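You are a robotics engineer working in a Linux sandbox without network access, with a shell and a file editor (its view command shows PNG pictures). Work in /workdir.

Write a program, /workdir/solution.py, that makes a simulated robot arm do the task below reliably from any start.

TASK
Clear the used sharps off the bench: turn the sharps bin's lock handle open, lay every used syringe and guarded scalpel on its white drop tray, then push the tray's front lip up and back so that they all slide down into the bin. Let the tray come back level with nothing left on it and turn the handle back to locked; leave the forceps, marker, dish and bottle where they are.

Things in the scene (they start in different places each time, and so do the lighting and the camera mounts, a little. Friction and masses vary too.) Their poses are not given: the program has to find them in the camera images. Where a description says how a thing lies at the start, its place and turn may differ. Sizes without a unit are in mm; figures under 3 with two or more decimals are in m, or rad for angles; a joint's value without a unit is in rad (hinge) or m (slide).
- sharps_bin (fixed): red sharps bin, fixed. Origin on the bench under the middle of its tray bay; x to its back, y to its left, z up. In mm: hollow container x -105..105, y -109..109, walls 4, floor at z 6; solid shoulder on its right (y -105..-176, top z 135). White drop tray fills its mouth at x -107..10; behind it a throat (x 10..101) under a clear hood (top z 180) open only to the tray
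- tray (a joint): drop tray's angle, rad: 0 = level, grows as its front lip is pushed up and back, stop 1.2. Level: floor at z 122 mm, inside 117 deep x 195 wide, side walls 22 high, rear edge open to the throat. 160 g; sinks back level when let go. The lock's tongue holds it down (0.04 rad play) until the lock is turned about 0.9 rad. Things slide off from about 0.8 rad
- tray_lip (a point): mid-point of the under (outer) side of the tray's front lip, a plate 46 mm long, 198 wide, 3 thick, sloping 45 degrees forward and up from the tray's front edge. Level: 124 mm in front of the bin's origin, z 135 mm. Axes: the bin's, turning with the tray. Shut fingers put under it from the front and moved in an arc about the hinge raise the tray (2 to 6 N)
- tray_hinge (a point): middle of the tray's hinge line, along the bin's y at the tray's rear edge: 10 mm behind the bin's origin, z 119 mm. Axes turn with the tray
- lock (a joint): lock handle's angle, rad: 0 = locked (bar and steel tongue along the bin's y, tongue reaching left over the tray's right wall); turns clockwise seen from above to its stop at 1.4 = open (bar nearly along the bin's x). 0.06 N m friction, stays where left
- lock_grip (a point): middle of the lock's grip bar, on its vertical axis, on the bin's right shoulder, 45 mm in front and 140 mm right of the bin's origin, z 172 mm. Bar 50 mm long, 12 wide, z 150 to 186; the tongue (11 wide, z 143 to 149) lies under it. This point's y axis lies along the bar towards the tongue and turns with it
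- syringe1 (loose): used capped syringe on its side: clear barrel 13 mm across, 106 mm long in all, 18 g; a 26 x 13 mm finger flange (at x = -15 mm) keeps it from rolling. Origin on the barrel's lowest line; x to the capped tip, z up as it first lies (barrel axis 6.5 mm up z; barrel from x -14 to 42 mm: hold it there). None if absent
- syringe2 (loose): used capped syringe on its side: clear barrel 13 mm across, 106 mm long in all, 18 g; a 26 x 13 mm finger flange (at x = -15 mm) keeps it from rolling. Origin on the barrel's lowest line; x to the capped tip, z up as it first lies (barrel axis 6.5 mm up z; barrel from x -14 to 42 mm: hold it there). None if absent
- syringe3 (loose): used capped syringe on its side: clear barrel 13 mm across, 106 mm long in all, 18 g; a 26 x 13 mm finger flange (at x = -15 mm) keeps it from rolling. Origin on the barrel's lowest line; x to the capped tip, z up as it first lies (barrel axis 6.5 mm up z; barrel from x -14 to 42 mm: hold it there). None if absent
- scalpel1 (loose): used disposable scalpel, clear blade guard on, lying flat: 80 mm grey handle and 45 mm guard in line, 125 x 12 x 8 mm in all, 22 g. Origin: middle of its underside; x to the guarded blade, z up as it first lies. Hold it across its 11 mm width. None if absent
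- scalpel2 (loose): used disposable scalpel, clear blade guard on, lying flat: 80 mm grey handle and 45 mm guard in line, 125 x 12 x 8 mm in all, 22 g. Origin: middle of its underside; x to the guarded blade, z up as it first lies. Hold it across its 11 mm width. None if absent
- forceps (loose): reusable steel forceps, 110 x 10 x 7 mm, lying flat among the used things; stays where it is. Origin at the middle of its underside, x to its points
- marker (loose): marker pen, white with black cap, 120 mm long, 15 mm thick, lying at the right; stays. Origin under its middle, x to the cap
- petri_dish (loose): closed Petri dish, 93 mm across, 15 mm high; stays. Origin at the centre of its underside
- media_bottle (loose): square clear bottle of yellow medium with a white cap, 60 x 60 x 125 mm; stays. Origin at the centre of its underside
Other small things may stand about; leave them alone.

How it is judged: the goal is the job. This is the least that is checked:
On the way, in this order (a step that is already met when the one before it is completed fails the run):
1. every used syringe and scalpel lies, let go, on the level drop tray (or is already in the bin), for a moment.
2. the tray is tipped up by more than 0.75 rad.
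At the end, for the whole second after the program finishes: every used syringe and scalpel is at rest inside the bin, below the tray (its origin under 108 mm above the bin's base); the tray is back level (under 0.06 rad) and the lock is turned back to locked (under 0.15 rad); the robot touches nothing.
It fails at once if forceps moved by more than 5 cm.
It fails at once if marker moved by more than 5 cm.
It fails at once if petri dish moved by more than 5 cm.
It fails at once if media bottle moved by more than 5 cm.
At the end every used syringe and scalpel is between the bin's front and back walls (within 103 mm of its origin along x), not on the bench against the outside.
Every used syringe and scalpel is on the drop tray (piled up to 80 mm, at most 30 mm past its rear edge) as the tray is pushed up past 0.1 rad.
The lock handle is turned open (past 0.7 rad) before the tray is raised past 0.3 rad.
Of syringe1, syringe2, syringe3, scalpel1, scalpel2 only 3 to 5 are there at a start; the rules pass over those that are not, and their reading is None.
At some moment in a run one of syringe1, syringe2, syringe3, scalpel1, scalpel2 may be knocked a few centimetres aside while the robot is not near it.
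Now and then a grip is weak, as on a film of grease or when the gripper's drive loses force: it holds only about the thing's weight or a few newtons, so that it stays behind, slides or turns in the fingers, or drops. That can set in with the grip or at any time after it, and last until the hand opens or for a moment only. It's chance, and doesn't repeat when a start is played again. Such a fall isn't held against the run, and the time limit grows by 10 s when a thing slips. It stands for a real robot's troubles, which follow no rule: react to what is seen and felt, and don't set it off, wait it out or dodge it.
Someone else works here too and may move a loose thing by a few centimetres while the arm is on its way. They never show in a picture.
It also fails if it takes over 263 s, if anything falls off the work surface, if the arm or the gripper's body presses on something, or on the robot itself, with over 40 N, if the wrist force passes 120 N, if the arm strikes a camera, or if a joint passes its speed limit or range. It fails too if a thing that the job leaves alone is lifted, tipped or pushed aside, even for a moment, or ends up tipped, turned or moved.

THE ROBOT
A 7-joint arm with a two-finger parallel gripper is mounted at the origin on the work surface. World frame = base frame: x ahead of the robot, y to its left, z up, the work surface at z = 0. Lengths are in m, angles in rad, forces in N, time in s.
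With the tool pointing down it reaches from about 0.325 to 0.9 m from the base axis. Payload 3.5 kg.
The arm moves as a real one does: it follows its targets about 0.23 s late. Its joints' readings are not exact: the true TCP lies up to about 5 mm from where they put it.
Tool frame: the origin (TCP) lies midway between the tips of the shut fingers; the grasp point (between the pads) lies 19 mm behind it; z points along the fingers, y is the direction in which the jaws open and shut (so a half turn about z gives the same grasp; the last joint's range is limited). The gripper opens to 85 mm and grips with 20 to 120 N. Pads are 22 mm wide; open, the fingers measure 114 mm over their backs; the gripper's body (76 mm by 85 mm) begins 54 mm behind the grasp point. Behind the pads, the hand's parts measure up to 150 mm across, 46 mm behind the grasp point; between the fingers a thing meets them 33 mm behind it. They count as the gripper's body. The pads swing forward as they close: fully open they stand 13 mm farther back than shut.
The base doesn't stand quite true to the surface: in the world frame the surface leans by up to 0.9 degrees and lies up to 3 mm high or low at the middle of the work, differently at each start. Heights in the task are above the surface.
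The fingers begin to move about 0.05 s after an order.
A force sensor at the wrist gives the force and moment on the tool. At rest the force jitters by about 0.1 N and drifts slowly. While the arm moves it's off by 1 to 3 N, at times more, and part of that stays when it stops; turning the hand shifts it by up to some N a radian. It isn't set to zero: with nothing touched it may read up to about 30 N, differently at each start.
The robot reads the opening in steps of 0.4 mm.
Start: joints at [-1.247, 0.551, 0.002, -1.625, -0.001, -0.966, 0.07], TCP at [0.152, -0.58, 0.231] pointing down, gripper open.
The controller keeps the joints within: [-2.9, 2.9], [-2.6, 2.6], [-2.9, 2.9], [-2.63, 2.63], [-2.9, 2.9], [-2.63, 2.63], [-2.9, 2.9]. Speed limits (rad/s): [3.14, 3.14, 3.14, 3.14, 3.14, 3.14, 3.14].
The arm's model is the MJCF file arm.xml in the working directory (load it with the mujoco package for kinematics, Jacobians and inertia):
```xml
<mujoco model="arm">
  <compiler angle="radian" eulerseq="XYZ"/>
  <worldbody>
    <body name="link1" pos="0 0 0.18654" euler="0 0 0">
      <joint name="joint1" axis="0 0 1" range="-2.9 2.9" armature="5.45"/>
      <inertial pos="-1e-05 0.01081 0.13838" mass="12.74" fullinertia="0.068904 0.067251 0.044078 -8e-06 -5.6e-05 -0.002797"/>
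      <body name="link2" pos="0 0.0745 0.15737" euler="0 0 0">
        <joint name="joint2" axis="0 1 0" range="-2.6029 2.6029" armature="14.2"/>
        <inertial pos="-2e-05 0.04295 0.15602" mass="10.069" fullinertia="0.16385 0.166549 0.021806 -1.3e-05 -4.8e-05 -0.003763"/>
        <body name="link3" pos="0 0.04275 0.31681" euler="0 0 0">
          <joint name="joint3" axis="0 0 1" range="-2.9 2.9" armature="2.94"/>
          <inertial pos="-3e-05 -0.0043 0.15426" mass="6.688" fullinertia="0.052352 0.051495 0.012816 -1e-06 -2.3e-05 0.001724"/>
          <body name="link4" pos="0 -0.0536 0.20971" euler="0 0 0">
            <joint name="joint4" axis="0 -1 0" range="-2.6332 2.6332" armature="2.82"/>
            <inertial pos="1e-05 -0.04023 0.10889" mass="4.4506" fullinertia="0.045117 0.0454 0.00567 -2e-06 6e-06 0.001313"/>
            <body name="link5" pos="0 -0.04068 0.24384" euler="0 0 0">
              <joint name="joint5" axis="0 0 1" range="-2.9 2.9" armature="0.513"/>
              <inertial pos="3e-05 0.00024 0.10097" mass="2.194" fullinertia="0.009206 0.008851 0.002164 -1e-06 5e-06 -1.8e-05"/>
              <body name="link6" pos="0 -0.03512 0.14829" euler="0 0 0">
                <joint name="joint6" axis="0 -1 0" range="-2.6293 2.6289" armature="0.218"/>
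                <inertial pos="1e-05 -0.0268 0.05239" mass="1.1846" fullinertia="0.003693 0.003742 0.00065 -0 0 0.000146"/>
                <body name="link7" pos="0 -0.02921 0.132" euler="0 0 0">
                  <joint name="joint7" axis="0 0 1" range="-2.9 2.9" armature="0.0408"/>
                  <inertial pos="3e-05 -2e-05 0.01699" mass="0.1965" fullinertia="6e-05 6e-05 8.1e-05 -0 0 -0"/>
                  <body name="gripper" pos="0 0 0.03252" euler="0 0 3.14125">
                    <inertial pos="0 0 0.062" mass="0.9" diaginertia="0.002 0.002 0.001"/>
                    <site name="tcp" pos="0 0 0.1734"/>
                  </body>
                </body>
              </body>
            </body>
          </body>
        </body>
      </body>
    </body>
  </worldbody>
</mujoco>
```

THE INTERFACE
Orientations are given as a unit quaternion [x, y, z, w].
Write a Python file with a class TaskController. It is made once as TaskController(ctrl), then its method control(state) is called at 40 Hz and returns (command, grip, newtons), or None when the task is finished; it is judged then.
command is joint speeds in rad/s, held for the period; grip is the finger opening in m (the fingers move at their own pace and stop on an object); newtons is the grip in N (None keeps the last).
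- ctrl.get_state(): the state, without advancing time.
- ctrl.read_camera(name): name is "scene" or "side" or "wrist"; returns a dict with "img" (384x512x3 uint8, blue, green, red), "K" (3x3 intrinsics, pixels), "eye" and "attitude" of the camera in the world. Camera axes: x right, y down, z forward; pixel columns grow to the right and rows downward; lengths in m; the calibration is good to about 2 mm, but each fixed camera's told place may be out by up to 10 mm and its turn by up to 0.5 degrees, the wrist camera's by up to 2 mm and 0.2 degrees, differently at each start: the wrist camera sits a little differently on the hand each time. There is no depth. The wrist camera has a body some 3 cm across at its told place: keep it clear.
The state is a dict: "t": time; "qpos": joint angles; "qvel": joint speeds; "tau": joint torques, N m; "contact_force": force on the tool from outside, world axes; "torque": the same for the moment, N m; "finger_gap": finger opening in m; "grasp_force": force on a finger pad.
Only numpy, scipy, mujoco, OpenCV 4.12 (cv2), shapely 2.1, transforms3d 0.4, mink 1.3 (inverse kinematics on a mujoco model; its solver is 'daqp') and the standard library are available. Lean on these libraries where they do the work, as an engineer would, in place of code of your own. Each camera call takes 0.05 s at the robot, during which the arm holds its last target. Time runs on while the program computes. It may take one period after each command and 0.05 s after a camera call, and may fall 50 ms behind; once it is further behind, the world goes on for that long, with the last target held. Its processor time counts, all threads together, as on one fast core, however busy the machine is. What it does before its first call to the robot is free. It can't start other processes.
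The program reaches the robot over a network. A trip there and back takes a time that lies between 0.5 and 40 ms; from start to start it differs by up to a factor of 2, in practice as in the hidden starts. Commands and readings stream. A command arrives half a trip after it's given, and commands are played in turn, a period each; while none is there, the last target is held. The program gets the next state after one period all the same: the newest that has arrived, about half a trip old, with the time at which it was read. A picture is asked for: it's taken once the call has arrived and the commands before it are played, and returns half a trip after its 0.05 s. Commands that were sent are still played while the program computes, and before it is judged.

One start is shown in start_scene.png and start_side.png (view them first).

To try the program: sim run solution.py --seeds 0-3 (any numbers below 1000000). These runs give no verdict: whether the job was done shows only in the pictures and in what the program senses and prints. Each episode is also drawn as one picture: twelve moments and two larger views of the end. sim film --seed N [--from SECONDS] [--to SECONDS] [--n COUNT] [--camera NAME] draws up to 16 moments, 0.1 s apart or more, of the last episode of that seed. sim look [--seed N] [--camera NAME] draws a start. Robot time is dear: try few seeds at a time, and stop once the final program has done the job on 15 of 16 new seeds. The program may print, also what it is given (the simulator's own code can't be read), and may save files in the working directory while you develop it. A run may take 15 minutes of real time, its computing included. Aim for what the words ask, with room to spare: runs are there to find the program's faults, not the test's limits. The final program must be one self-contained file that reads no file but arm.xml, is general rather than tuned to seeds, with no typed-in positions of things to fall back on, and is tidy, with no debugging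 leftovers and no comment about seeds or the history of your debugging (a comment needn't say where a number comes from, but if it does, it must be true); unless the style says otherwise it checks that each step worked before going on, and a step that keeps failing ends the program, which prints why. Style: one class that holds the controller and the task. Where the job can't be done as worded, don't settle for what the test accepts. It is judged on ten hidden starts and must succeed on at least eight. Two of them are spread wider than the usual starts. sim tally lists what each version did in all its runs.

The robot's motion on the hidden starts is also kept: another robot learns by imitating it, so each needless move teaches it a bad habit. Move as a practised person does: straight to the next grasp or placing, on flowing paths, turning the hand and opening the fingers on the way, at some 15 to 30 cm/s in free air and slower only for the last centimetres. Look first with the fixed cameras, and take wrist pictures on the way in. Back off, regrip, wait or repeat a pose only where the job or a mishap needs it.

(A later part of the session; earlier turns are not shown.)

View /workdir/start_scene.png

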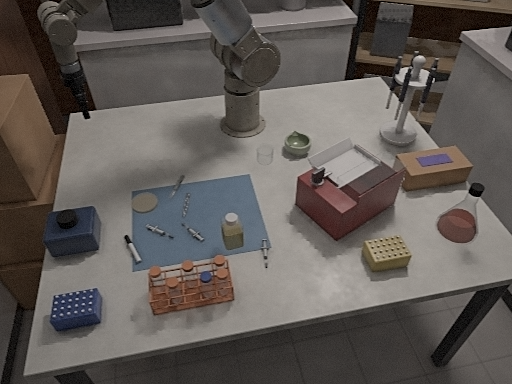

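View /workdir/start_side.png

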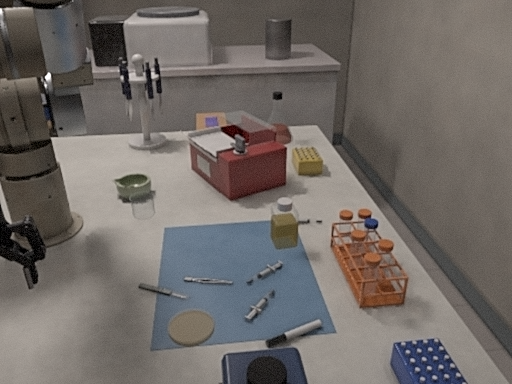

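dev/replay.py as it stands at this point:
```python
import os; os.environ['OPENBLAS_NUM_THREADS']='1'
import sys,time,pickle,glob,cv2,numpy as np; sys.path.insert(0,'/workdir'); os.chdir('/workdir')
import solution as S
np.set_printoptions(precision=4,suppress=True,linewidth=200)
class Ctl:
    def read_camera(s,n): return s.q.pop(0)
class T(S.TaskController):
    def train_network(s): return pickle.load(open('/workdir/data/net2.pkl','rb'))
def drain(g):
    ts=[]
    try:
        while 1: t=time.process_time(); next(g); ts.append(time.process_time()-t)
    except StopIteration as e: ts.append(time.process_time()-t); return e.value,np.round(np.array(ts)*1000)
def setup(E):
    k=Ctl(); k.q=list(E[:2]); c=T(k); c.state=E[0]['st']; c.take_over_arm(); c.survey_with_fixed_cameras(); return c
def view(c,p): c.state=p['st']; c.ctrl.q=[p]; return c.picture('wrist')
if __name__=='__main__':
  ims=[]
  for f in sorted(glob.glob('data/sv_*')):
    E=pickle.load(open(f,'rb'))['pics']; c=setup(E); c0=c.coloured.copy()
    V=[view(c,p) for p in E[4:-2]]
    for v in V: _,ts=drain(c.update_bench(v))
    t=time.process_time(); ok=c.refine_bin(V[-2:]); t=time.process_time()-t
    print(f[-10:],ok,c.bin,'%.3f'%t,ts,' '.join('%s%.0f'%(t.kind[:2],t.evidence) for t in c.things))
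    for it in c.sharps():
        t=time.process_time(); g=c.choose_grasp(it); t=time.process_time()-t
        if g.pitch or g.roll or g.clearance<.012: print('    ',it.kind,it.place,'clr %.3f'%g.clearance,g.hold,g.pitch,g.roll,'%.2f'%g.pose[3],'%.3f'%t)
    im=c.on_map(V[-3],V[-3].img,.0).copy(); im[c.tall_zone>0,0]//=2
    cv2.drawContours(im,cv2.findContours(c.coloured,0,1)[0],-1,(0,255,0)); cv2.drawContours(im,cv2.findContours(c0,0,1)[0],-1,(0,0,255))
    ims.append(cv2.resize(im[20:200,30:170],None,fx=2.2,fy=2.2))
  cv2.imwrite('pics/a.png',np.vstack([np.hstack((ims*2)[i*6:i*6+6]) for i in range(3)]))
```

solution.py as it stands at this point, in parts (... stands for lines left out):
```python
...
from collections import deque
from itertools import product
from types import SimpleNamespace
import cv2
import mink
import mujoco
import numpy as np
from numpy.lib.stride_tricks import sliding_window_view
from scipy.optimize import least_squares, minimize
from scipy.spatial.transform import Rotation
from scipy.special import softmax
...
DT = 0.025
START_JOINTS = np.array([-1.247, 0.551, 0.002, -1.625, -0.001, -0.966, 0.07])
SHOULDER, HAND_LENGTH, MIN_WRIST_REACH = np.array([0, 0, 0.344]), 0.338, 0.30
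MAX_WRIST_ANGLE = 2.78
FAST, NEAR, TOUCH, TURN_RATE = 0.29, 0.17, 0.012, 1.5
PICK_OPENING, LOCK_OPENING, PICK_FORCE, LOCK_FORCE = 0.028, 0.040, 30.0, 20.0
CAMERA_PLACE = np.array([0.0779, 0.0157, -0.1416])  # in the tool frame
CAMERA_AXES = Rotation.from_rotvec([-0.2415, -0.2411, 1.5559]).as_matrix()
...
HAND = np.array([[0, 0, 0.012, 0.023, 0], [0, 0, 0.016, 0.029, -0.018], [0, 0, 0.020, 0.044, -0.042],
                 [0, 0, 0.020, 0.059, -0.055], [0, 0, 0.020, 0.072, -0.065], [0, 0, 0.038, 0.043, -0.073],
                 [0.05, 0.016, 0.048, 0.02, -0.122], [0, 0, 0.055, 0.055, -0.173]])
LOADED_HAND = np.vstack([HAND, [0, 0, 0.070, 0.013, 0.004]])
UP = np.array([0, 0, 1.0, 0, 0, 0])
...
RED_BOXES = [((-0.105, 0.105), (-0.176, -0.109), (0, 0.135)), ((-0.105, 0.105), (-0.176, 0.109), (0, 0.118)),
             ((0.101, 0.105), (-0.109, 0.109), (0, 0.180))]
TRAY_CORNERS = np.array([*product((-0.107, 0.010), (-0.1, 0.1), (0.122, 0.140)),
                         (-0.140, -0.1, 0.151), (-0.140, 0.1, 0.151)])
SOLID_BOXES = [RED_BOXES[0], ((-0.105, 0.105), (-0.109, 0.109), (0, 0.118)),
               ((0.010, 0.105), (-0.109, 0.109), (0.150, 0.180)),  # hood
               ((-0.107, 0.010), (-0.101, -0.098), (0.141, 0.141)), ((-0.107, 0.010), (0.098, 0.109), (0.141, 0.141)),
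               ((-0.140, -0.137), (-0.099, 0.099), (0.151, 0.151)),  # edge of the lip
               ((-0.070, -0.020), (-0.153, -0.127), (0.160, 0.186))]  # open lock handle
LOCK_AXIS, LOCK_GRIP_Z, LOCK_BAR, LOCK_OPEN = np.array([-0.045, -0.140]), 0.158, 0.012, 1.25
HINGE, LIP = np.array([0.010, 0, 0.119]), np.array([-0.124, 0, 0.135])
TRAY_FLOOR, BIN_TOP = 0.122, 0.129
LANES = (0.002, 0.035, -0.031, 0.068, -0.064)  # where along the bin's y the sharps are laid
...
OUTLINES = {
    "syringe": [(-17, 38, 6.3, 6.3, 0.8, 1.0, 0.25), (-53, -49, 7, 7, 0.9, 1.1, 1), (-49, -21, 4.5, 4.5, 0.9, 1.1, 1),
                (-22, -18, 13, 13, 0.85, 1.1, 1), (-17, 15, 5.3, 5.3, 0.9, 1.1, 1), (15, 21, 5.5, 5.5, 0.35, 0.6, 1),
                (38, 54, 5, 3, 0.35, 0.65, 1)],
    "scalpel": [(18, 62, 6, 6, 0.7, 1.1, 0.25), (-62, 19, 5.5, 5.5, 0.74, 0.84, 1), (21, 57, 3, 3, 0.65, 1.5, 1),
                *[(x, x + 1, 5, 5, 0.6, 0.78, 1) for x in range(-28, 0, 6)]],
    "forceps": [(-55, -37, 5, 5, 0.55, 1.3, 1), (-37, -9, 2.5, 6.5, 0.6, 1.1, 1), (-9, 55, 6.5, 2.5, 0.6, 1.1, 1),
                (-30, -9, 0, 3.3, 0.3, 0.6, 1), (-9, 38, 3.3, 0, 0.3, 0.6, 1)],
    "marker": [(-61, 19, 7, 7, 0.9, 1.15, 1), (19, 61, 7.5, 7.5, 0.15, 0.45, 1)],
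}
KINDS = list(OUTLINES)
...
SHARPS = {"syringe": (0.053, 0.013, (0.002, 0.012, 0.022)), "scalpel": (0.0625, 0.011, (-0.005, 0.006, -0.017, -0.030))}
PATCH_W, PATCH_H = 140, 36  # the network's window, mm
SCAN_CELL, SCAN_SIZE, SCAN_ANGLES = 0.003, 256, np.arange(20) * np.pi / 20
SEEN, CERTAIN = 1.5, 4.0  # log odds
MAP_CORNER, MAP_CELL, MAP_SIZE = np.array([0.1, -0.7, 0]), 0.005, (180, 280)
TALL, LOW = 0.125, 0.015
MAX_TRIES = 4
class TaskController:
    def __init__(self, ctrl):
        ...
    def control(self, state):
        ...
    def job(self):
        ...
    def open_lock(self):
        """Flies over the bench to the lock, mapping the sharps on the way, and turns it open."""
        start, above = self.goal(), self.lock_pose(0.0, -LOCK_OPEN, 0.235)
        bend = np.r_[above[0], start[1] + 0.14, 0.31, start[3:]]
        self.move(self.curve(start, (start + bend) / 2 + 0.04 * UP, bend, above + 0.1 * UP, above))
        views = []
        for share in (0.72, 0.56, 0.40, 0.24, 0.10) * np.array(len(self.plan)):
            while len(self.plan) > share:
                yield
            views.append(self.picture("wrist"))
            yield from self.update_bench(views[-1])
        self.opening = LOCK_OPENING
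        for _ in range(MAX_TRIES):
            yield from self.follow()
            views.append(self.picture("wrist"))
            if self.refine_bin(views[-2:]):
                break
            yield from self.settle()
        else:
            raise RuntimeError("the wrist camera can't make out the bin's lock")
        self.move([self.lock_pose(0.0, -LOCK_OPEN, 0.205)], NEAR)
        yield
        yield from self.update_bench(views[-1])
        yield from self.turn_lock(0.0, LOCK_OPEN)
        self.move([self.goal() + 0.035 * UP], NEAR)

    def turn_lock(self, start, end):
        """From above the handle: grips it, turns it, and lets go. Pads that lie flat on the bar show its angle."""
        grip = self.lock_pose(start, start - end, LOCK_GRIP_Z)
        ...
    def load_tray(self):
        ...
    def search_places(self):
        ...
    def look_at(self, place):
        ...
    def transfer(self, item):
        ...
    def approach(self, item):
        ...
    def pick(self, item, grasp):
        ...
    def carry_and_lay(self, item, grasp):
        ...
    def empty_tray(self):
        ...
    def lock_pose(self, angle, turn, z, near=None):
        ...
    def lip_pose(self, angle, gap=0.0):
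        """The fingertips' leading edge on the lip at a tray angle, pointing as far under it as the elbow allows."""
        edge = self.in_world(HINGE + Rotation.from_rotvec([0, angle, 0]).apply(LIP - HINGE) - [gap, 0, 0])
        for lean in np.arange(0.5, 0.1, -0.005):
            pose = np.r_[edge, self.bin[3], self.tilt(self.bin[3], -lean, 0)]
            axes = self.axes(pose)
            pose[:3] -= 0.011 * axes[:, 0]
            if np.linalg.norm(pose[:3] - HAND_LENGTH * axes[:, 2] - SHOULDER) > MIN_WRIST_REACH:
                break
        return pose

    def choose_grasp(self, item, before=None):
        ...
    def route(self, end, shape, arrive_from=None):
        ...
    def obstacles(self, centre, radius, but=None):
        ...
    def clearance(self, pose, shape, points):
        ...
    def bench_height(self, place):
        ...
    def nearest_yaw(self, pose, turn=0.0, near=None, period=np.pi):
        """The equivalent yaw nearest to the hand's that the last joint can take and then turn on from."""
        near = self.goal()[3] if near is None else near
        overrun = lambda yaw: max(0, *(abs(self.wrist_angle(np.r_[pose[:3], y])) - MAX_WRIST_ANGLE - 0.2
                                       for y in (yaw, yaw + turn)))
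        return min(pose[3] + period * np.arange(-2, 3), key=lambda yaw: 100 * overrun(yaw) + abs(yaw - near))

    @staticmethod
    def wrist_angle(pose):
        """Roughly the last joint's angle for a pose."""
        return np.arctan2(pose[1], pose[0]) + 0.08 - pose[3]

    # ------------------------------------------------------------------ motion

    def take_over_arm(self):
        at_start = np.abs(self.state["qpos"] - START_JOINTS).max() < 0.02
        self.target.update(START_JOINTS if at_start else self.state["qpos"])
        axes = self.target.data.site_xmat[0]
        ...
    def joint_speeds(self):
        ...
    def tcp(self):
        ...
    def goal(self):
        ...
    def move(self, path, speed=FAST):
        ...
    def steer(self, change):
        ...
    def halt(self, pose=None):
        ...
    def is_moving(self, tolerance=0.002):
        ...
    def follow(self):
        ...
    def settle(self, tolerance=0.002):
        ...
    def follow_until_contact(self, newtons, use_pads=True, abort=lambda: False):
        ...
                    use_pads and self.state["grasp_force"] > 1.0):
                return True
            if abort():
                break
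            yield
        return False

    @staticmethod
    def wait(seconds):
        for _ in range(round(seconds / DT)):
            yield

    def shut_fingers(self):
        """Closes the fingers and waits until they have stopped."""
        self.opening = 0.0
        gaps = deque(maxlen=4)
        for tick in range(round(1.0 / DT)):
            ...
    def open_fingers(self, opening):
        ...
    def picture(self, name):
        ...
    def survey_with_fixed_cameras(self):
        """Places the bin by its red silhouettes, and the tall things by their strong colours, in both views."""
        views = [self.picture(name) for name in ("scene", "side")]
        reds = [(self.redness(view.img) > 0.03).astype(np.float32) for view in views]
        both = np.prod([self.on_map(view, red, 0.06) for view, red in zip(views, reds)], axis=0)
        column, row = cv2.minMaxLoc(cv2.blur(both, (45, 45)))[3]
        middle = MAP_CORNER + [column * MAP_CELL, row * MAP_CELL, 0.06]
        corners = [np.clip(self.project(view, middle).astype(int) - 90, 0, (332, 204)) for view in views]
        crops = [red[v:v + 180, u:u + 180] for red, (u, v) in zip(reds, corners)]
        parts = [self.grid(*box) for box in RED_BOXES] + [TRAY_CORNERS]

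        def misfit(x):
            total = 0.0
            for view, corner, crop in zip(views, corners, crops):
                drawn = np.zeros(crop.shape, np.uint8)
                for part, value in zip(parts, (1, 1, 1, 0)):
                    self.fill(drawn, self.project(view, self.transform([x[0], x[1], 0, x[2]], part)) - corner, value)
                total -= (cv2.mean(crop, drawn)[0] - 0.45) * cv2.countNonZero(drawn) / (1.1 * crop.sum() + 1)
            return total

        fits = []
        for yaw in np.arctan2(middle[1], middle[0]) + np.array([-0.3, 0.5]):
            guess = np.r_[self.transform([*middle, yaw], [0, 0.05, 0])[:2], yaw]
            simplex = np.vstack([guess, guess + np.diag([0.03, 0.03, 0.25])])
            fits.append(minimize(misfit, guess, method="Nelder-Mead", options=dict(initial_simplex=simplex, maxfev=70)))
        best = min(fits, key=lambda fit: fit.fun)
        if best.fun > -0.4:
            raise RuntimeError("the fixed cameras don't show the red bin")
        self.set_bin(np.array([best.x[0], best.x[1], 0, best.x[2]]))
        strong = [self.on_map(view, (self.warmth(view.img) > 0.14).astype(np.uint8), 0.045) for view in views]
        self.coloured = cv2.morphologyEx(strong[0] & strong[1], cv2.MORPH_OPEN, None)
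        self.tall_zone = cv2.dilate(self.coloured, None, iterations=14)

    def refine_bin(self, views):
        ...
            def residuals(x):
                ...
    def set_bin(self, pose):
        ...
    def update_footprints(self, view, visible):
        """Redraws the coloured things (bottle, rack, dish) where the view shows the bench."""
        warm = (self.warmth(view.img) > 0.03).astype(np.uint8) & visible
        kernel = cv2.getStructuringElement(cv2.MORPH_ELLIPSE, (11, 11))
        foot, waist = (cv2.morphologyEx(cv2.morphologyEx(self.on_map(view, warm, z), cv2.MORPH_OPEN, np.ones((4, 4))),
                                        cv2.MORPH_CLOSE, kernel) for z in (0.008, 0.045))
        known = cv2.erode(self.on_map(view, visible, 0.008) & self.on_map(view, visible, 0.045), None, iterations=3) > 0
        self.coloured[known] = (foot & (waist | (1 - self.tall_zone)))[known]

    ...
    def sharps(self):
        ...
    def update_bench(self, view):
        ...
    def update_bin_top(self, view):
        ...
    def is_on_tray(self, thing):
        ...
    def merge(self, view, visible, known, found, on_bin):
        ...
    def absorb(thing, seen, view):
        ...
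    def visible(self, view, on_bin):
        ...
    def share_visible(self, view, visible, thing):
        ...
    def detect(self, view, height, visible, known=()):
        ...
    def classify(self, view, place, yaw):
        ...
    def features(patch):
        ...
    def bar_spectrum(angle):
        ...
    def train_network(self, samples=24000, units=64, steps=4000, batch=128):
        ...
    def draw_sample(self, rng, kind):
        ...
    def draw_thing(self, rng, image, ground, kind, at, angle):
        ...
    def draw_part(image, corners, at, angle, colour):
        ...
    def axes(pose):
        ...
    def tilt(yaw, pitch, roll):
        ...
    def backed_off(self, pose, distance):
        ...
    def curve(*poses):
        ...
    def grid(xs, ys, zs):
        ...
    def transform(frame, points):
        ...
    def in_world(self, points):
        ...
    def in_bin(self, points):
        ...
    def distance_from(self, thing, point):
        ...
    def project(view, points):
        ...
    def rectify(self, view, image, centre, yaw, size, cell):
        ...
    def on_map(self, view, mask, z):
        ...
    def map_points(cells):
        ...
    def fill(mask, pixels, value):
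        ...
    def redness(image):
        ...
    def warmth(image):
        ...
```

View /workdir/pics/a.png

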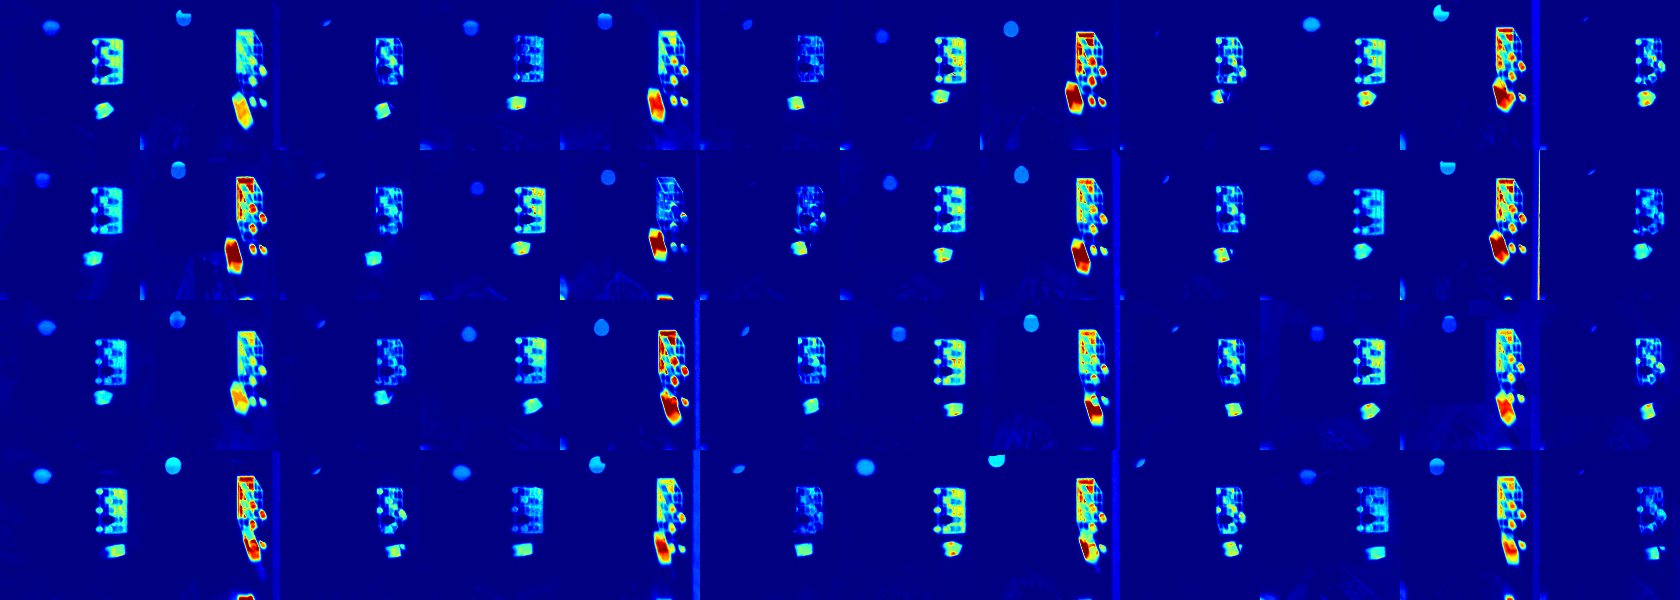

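```bash
cd /workdir; python - <<'E'
s=open('solution.py').read()
s=s.replace('''        strong = [self.on_map(view, (self.warmth(view.img) > 0.14).astype(np.uint8), 0.045) for view in views]
        self.coloured = cv2.morphologyEx(strong[0] & strong[1], cv2.MORPH_OPEN, None)
''','''        scene, side = (self.on_map(view, (self.warmth(view.img) > 0.03).astype(np.uint8), 0.06) for view in views)
        solid = cv2.morphologyEx(scene & side, cv2.MORPH_CLOSE, np.ones((7, 7)))
        self.coloured = cv2.morphologyEx(solid, cv2.MORPH_OPEN, np.ones((5, 5)))
''').replace("by their strong colours, in both views","by their colours at 6 cm height, in both views")
s=s.replace('''        yield from self.turn_lock(0.0, LOCK_OPEN)
        self.move([self.goal() + 0.035 * UP], NEAR)
''','''        yield from self.turn_lock(0.0, LOCK_OPEN)
        self.move([self.goal() + 0.06 * UP], NEAR)
        yield from self.follow()
        views.append(self.picture("wrist"))
        self.refine_bin(views[-3:])
''')
open('solution.py','w').write(s)
E
python dev/replay.py | cut -c1-100 | grep -v pkl
cat > dev/kin.py <<'E'
from replay import *
c=T(None)
def play():
    err=0;sp=0;qs=[]
    for i in range(len(c.plan)+15):
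        v=c.joint_speeds(); p=np.mean(c.recent,0); d=c.target.data
        err=max(err,np.linalg.norm(d.site_xpos[0]-p[:3]),.1*np.linalg.norm(d.site_xmat[0].reshape(3,3)-c.axes(p))); sp=max(sp,abs(v).max()); qs.append(c.target.q)
    qs=np.array(qs); return 'e%.4f v%.1f j3 %.2f j4 %.2f j5 %.2f j7 %.2f'%(err,sp,abs(qs[:,2]).max(),abs(qs[:,3]).max(),abs(qs[:,4]).max(),abs(qs[:,6]).max())
for r,pol,rel in [(r,.45,rel) for r in (.5,.54,.6,.7) for rel in (-.45,-.3,-.15,.1,.45,.7)]:
    c.state=dict(qpos=S.START_JOINTS); c.take_over_arm(); c.set_bin(np.array([r*np.cos(pol),r*np.sin(pol),0,pol+rel]))
    c.move([[.5,-.3,.3,-1.3,0,0]]); g=c.lock_pose(0,-1.25,.158); c.move([g]); c.move([g-[0,0,0,1.25,0,0]]); a=play()
    c.move([np.r_[c.in_world([-.04,0,.13]),c.bin[3],0,0]]); play()
    arc=np.array([c.lip_pose(x) for x in np.linspace(0,1.08,24)]); rd=c.lip_pose(0,.028)
    c.move([rd+.05*S.UP,rd]); c.move(arc,.13); c.move(arc[::-1],.17); b=play()
    print(r,rel,'yaw %.2f'%g[3],a,'|',b,'lean',np.linalg.norm([rd[4:],arc[0,4:],arc[-1,4:]],axis=1).round(2))
E
cd dev; python kin.py
```

View /workdir/pics/a.png

```text
     scalpel [ 0.6647 -0.2255  0.005 ] clr 0.011 0.006 0 0 -0.59 0.001
     scalpel [ 0.5294 -0.1014  0.005 ] clr 0.012 -0.017 0 0 0.29 0.001
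     syringe [0.4954 0.0108 0.005 ] clr 0.022 0.002 -0.55 0 -0.03 0.002
     scalpel [ 0.648  -0.1262  0.005 ] clr 0.010 -0.017 0 0 -0.37 0.001
     syringe [ 0.7109 -0.03    0.005 ] clr 0.012 0.002 -0.4 0 0.08 0.002
0.5 -0.45 yaw 1.57 e0.0001 v1.5 j3 0.01 j4 2.19 j5 0.01 j7 1.20 | e0.0011 v2.2 j3 0.78 j4 2.48 j5 0.38 j7 1.31 lean [0.33 0.4  0.5 ]
0.5 -0.3 yaw -1.42 e0.0001 v1.5 j3 0.09 j4 2.14 j5 0.07 j7 2.86 | e0.0001 v1.6 j3 0.72 j4 2.50 j5 0.23 j7 0.89 lean [0.24 0.31 0.5 ]
0.5 -0.15 yaw -1.27 e0.0001 v1.5 j3 0.01 j4 2.09 j5 0.00 j7 2.76 | e0.0001 v1.0 j3 0.60 j4 2.52 j5 0.16 j7 0.56 lean [0.19 0.27 0.5 ]
0.5 0.1 yaw -1.02 e0.0001 v1.5 j3 0.00 j4 1.99 j5 0.00 j7 2.51 | e0.0001 v1.0 j3 0.11 j4 2.57 j5 0.01 j7 0.04 lean [0.19 0.26 0.5 ]
0.5 0.45 yaw -0.67 e0.0001 v1.5 j3 0.00 j4 1.88 j5 0.00 j7 2.17 | e0.0003 v2.2 j3 0.69 j4 2.56 j5 1.21 j7 2.02 lean [0.33 0.4  0.5 ]
0.5 0.7 yaw -0.42 e0.0001 v1.5 j3 0.01 j4 1.82 j5 0.00 j7 1.95 | e0.0194 v2.2 j3 0.82 j4 2.50 j5 1.05 j7 2.23 lean [0.5 0.5 0.5]
0.54 -0.45 yaw 1.57 e0.0001 v1.5 j3 0.01 j4 2.10 j5 0.01 j7 1.18 | e0.0136 v2.2 j3 0.73 j4 2.45 j5 0.49 j7 1.40 lean [0.48 0.5  0.5 ]
0.54 -0.3 yaw -1.42 e0.0001 v1.5 j3 0.11 j4 2.04 j5 0.09 j7 2.86 | e0.0005 v2.2 j3 0.66 j4 2.47 j5 0.27 j7 0.93 lean [0.36 0.44 0.5 ]
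0.54 -0.15 yaw -1.27 e0.0001 v1.5 j3 0.01 j4 1.99 j5 0.00 j7 2.78 | e0.0002 v1.5 j3 0.51 j4 2.49 j5 0.16 j7 0.57 lean [0.31 0.38 0.5 ]
0.54 0.1 yaw -1.02 e0.0001 v1.5 j3 0.00 j4 1.90 j5 0.00 j7 2.52 | e0.0001 v1.2 j3 0.10 j4 2.56 j5 0.03 j7 0.06 lean [0.3  0.38 0.5 ]
0.54 0.45 yaw -0.67 e0.0001 v1.5 j3 0.00 j4 1.80 j5 0.00 j7 2.19 | e0.0160 v2.2 j3 1.20 j4 2.59 j5 1.49 j7 2.37 lean [0.48 0.5  0.5 ]
0.54 0.7 yaw -0.42 e0.0001 v1.5 j3 0.01 j4 1.76 j5 0.00 j7 1.96 | e0.0125 v2.2 j3 0.74 j4 2.41 j5 0.96 j7 2.06 lean [0.5 0.5 0.5]
0.6 -0.45 yaw 1.57 e0.0001 v1.5 j3 0.01 j4 1.96 j5 0.01 j7 1.16 | e0.0057 v2.2 j3 0.69 j4 2.34 j5 0.46 j7 1.39 lean [0.5 0.5 0.5]
0.6 -0.3 yaw -1.42 e0.0002 v1.5 j3 0.14 j4 1.91 j5 0.12 j7 2.86 | e0.0047 v2.2 j3 0.61 j4 2.40 j5 0.34 j7 0.96 lean [0.5 0.5 0.5]
0.6 -0.15 yaw -1.27 e0.0001 v1.5 j3 0.00 j4 1.86 j5 0.00 j7 2.80 | e0.0005 v2.1 j3 0.44 j4 2.46 j5 0.14 j7 0.53 lean [0.48 0.5  0.5 ]
0.6 0.1 yaw -1.02 e0.0001 v1.5 j3 0.00 j4 1.79 j5 0.00 j7 2.54 | e0.0002 v1.8 j3 0.09 j4 2.55 j5 0.02 j7 0.07 lean [0.47 0.5  0.5 ]
0.6 0.45 yaw -0.67 e0.0001 v1.5 j3 0.00 j4 1.73 j5 0.00 j7 2.20 | e0.0081 v2.2 j3 0.91 j4 2.50 j5 0.94 j7 1.61 lean [0.5 0.5 0.5]
0.6 0.7 yaw -0.42 e0.0001 v1.5 j3 0.01 j4 1.73 j5 0.00 j7 1.98 | e0.0043 v2.2 j3 0.58 j4 2.26 j5 0.78 j7 1.79 lean [0.5 0.5 0.5]
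0.7 -0.45 yaw 1.57 e0.0001 v1.5 j3 0.01 j4 1.78 j5 0.01 j7 1.14 | e0.0006 v2.2 j3 0.56 j4 2.10 j5 0.25 j7 1.10 lean [0.5 0.5 0.5]
0.7 -0.3 yaw -1.42 e0.0003 v1.5 j3 0.19 j4 1.75 j5 0.16 j7 2.86 | e0.0005 v2.0 j3 0.50 j4 2.18 j5 0.20 j7 0.81 lean [0.5 0.5 0.5]
0.7 -0.15 yaw -1.27 e0.0001 v1.5 j3 0.00 j4 1.73 j5 0.00 j7 2.83 | e0.0004 v2.0 j3 0.36 j4 2.24 j5 0.13 j7 0.49 lean [0.5 0.5 0.5]
0.7 0.1 yaw -1.02 e0.0001 v1.5 j3 0.00 j4 1.73 j5 0.00 j7 2.57 | e0.0002 v2.0 j3 0.09 j4 2.33 j5 0.03 j7 0.10 lean [0.5 0.5 0.5]
0.7 0.45 yaw -0.67 e0.0001 v1.5 j3 0.01 j4 1.73 j5 0.00 j7 2.23 | e0.0004 v2.0 j3 0.58 j4 2.24 j5 0.47 j7 1.09 lean [0.5 0.5 0.5]
0.7 0.7 yaw -0.42 e0.0001 v1.5 j3 0.01 j4 1.73 j5 0.01 j7 2.00 | e0.0003 v2.1 j3 0.46 j4 2.03 j5 0.52 j7 1.48 lean [0.5 0.5 0.5]
```

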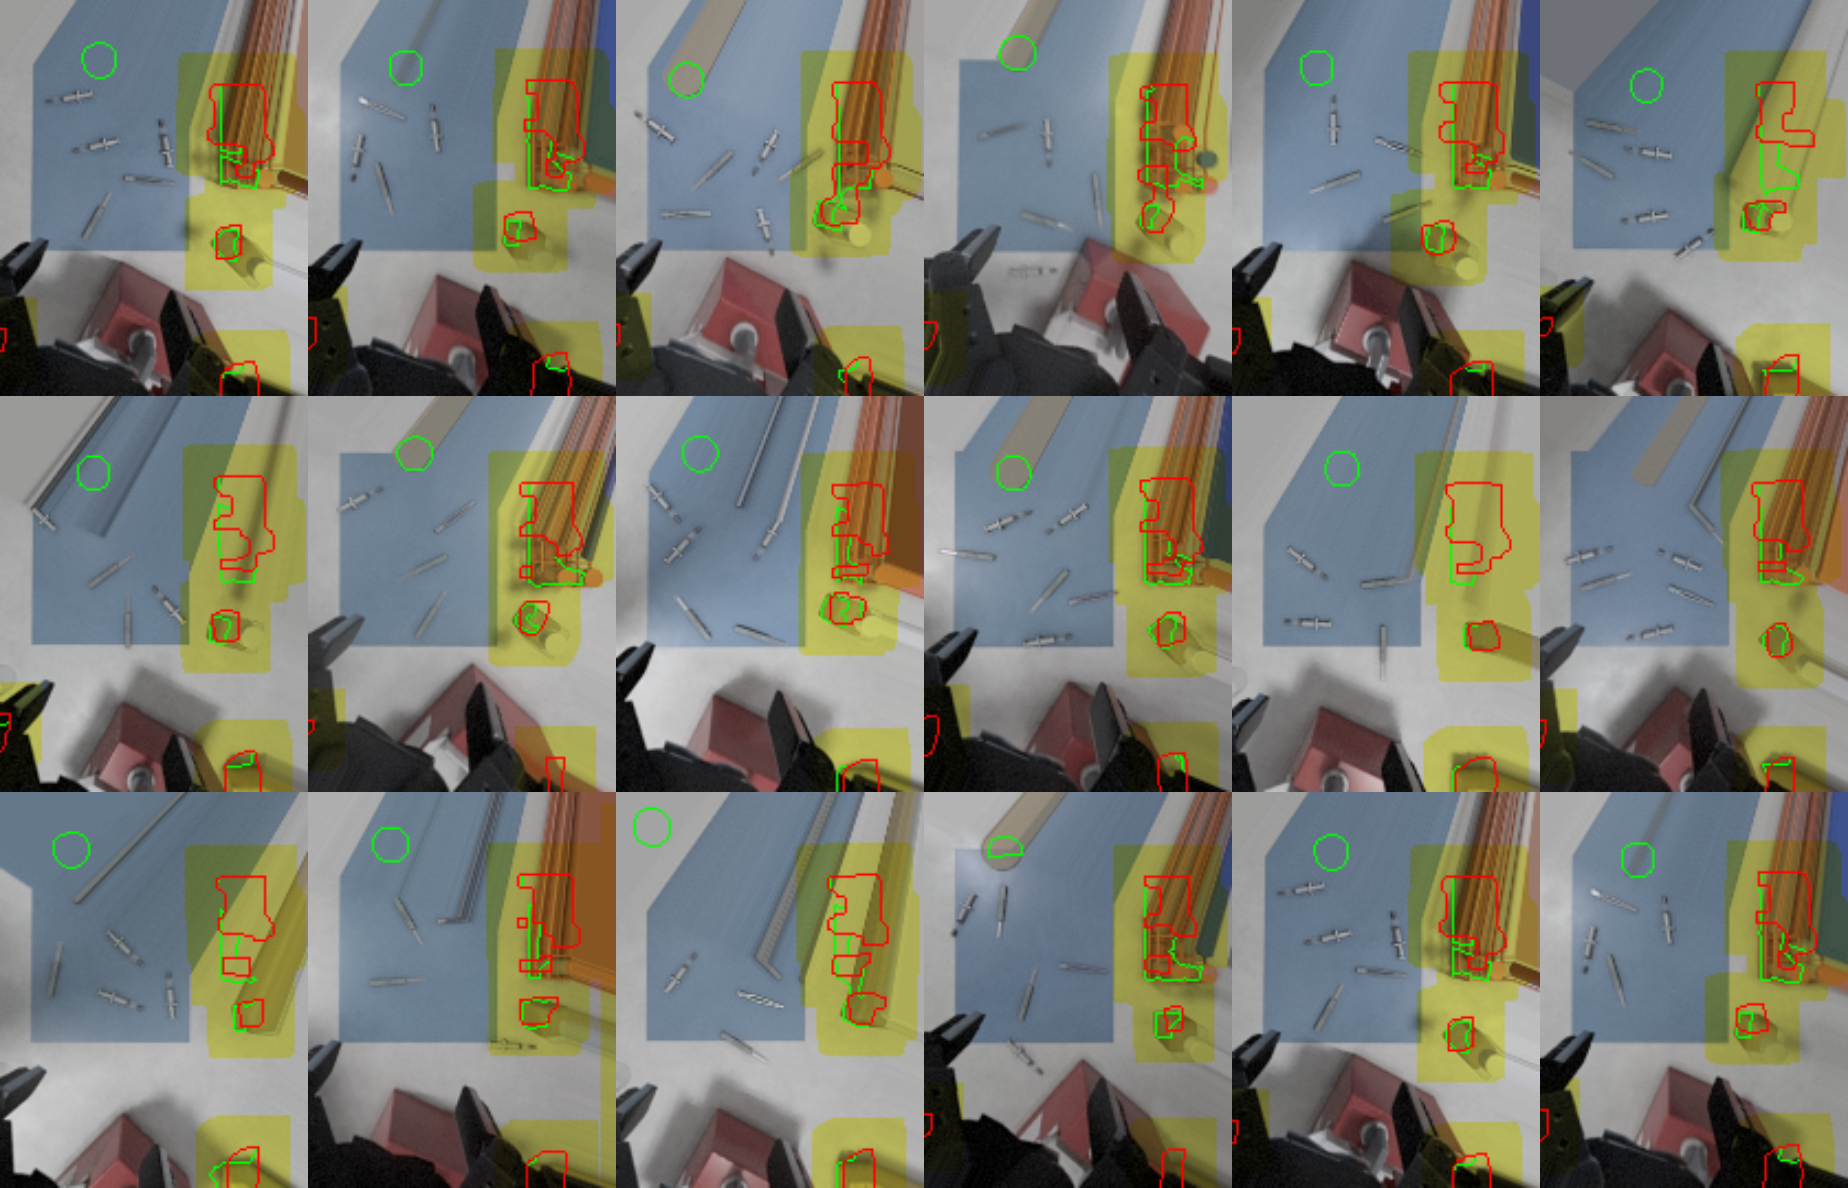

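```bash
cd /workdir; python - <<'E'
s=open('solution.py').read()
s=s.replace('''        for lean in np.arange(0.5, 0.1, -0.005):
            pose = np.r_[edge, self.bin[3], self.tilt(self.bin[3], -lean, 0)]
''','''        for lean in np.arange(0.45, 0.1, -0.005):
            pose = np.r_[edge, self.bin[3], self.tilt(self.arm_heading(edge), -lean, 0)]
''')
s=s.replace('''    @staticmethod
    def wrist_angle(pose):
        """Roughly the last joint's angle for a pose."""
        return np.arctan2(pose[1], pose[0]) + 0.08 - pose[3]
''','''    def wrist_angle(self, pose):
        """Roughly the last joint's angle for a pose."""
        return self.arm_heading(pose) - pose[3]

    @staticmethod
    def arm_heading(place):
        """The direction of the arm's plane, which passes 41 mm beside the base axis."""
        return np.arctan2(place[1], place[0]) + 0.041 / np.hypot(place[0], place[1])
''')
s=s.replace('''        kernel = cv2.getStructuringElement(cv2.MORPH_ELLIPSE, (11, 11))
        foot, waist = (cv2.morphologyEx(cv2.morphologyEx(self.on_map(view, warm, z), cv2.MORPH_OPEN, np.ones((4, 4))),
                                        cv2.MORPH_CLOSE, kernel) for z in (0.008, 0.045))
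        known = cv2.erode(self.on_map(view, visible, 0.008) & self.on_map(view, visible, 0.045), None, iterations=3) > 0
''','''        levels = []
        for z in (0.008, 0.035):
            cells = cv2.morphologyEx(self.on_map(view, warm, z), cv2.MORPH_OPEN, np.ones((3, 3)))
            for contour in cv2.findContours(cells, cv2.RETR_EXTERNAL, cv2.CHAIN_APPROX_SIMPLE)[0]:
                hull = cv2.convexHull(contour)
                area = cv2.contourArea(hull) * MAP_CELL ** 2
                if area < 0.016:  # drops specks, and fills the part of the bottle that its cap hides
                    cv2.fillConvexPoly(cells, hull, int(area > 0.0008))
            levels.append(cv2.morphologyEx(cells, cv2.MORPH_CLOSE, cv2.getStructuringElement(cv2.MORPH_ELLIPSE, (11, 11))))
        foot, waist = levels
        known = cv2.erode(self.on_map(view, visible, 0.008) & self.on_map(view, visible, 0.035), None, iterations=3) > 0
''')
s=s.replace('warm = (self.warmth(view.img) > 0.03).astype(np.uint8) & visible','warm = (self.warmth(view.img) > 0.022).astype(np.uint8) & visible')
open('solution.py','w').write(s)
E
sed -i 's/; cv2.drawContours(im,cv2.findContours(c0,0,1)\[0\],-1,(0,0,255))//' dev/replay.py
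python dev/replay.py | cut -c1-100 | grep -v pkl; (cd dev; python kin.py | cut -d'|' -f2)
cat > dev/go.sh <<'E'
cd /workdir; cat solution.py dev/wrap.py > dev/t.py; sim run dev/t.py --seeds $1
E
sh dev/go.sh 0
```

View /workdir/pics/a.png

```text
     scalpel [ 0.6647 -0.2255  0.005 ] clr 0.016 -0.005 -0.2 0 -0.59 0.001
     scalpel [ 0.5294 -0.1014  0.005 ] clr 0.012 -0.017 0 0 0.29 0.001
     syringe [0.4954 0.0108 0.005 ] clr 0.022 0.002 -0.55 0 -0.03 0.003
     scalpel [ 0.648  -0.1262  0.005 ] clr 0.012 -0.017 -0.2 0 -0.37 0.002
     syringe [ 0.7109 -0.03    0.005 ] clr 0.017 0.002 -0.55 0 0.08 0.002
     syringe [ 0.6515 -0.2173  0.005 ] clr 0.011 0.002 0 0 -1.93 0.001
 e0.0001 v1.1 j3 0.06 j4 2.54 j5 0.02 j7 0.78 lean [0.25 0.31 0.45]
 e0.0001 v1.0 j3 0.05 j4 2.55 j5 0.02 j7 0.58 lean [0.21 0.28 0.45]
 e0.0001 v1.0 j3 0.03 j4 2.55 j5 0.01 j7 0.36 lean [0.19 0.27 0.45]
 e0.0001 v1.0 j3 0.01 j4 2.55 j5 0.01 j7 0.02 lean [0.19 0.26 0.45]
 e0.0001 v1.0 j3 0.04 j4 2.55 j5 0.02 j7 0.53 lean [0.25 0.31 0.45]
 e0.0001 v1.1 j3 0.06 j4 2.56 j5 0.04 j7 0.86 lean [0.33 0.38 0.45]
 e0.0001 v1.2 j3 0.04 j4 2.54 j5 0.02 j7 0.73 lean [0.36 0.42 0.45]
 e0.0001 v1.2 j3 0.03 j4 2.54 j5 0.02 j7 0.54 lean [0.32 0.39 0.45]
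 e0.0001 v1.2 j3 0.02 j4 2.55 j5 0.01 j7 0.33 lean [0.3  0.38 0.45]
 e0.0001 v1.2 j3 0.01 j4 2.55 j5 0.01 j7 0.03 lean [0.3  0.37 0.45]
 e0.0001 v1.2 j3 0.03 j4 2.55 j5 0.03 j7 0.51 lean [0.36 0.42 0.45]
 e0.0001 v1.5 j3 0.04 j4 2.54 j5 0.04 j7 0.83 lean [0.44 0.45 0.45]
 e0.0002 v1.7 j3 0.03 j4 2.46 j5 0.02 j7 0.69 lean [0.45 0.45 0.45]
 e0.0002 v1.7 j3 0.02 j4 2.49 j5 0.01 j7 0.49 lean [0.45 0.45 0.45]
 e0.0002 v1.7 j3 0.02 j4 2.51 j5 0.01 j7 0.30 lean [0.45 0.45 0.45]
 e0.0002 v1.7 j3 0.01 j4 2.52 j5 0.01 j7 0.04 lean [0.45 0.45 0.45]
 e0.0002 v1.6 j3 0.02 j4 2.47 j5 0.03 j7 0.50 lean [0.45 0.45 0.45]
 e0.0002 v1.6 j3 0.03 j4 2.40 j5 0.03 j7 0.81 lean [0.45 0.45 0.45]
 e0.0002 v1.7 j3 0.02 j4 2.22 j5 0.01 j7 0.66 lean [0.45 0.45 0.45]
 e0.0002 v1.8 j3 0.01 j4 2.25 j5 0.01 j7 0.47 lean [0.45 0.45 0.45]
 e0.0002 v1.8 j3 0.01 j4 2.27 j5 0.01 j7 0.28 lean [0.45 0.45 0.45]
 e0.0002 v1.8 j3 0.01 j4 2.27 j5 0.01 j7 0.05 lean [0.45 0.45 0.45]
 e0.0002 v1.7 j3 0.01 j4 2.22 j5 0.02 j7 0.49 lean [0.45 0.45 0.45]
 e0.0002 v1.7 j3 0.02 j4 2.16 j5 0.02 j7 0.80 lean [0.45 0.45 0.45]
seed 0: ran (46.87 s)
  peaks (forces smoothed over 0.04 s; joint_speed as a share of its limit): {'wrist_N': 37.08, 'joint_speed': 0.56}
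  printed:
    3.45 lock [0.5469 0.183  0.0018 0.4127] fo(0.626,-0.267,0.32|37) sy(0.479,-0.327,-1.57|24) ma(0.634,-0.490,-3.13|13) sc(0.481,-0.188,2.80|40) sc(0.648,-0.126,-0.37|19)
    6.85 transfer scalpel [ 0.6477 -0.1262  0.005 ] fo(0.626,-0.267,0.32|37) sy(0.479,-0.327,-1.57|24) ma(0.634,-0.490,-3.13|13) sc(0.481,-0.188,2.80|40) sc(0.648,-0.126,-0.37|19)
    10.88  pick True gap 0.0100 clr 0.014 hold -0.017 pitch -0.20 roll 0.00 yaw -0.37 h 0.0014 exp 0.0022
    13.76 transfer scalpel [ 0.4806 -0.1888  0.005 ] 
    17.57  pick True gap 0.0100 clr 0.030 hold -0.005 pitch 0.00 roll 0.00 yaw -0.35 h 0.0020 exp 0.0013
    20.55 transfer syringe [ 0.4789 -0.3293  0.0063] 
    25.08  pick True gap 0.0115 clr 0.030 hold 0.002 pitch 0.00 roll 0.00 yaw 1.57 h 0.0008 exp 0.0019
    28.28 tip 3 fo(0.626,-0.268,0.33|78) ma(0.634,-0.490,-3.13|13)
    Something is still on the tray; tipping it again.
    Something is still on the tray; tipping it again.
    Something is still on the tray; tipping it again.
    Stopped at 45.6 s: a sharp stays on the tray
    key 1.4692
seed 0 drawn, picture: /workdir/pics/film_37_0.png
1 run
```

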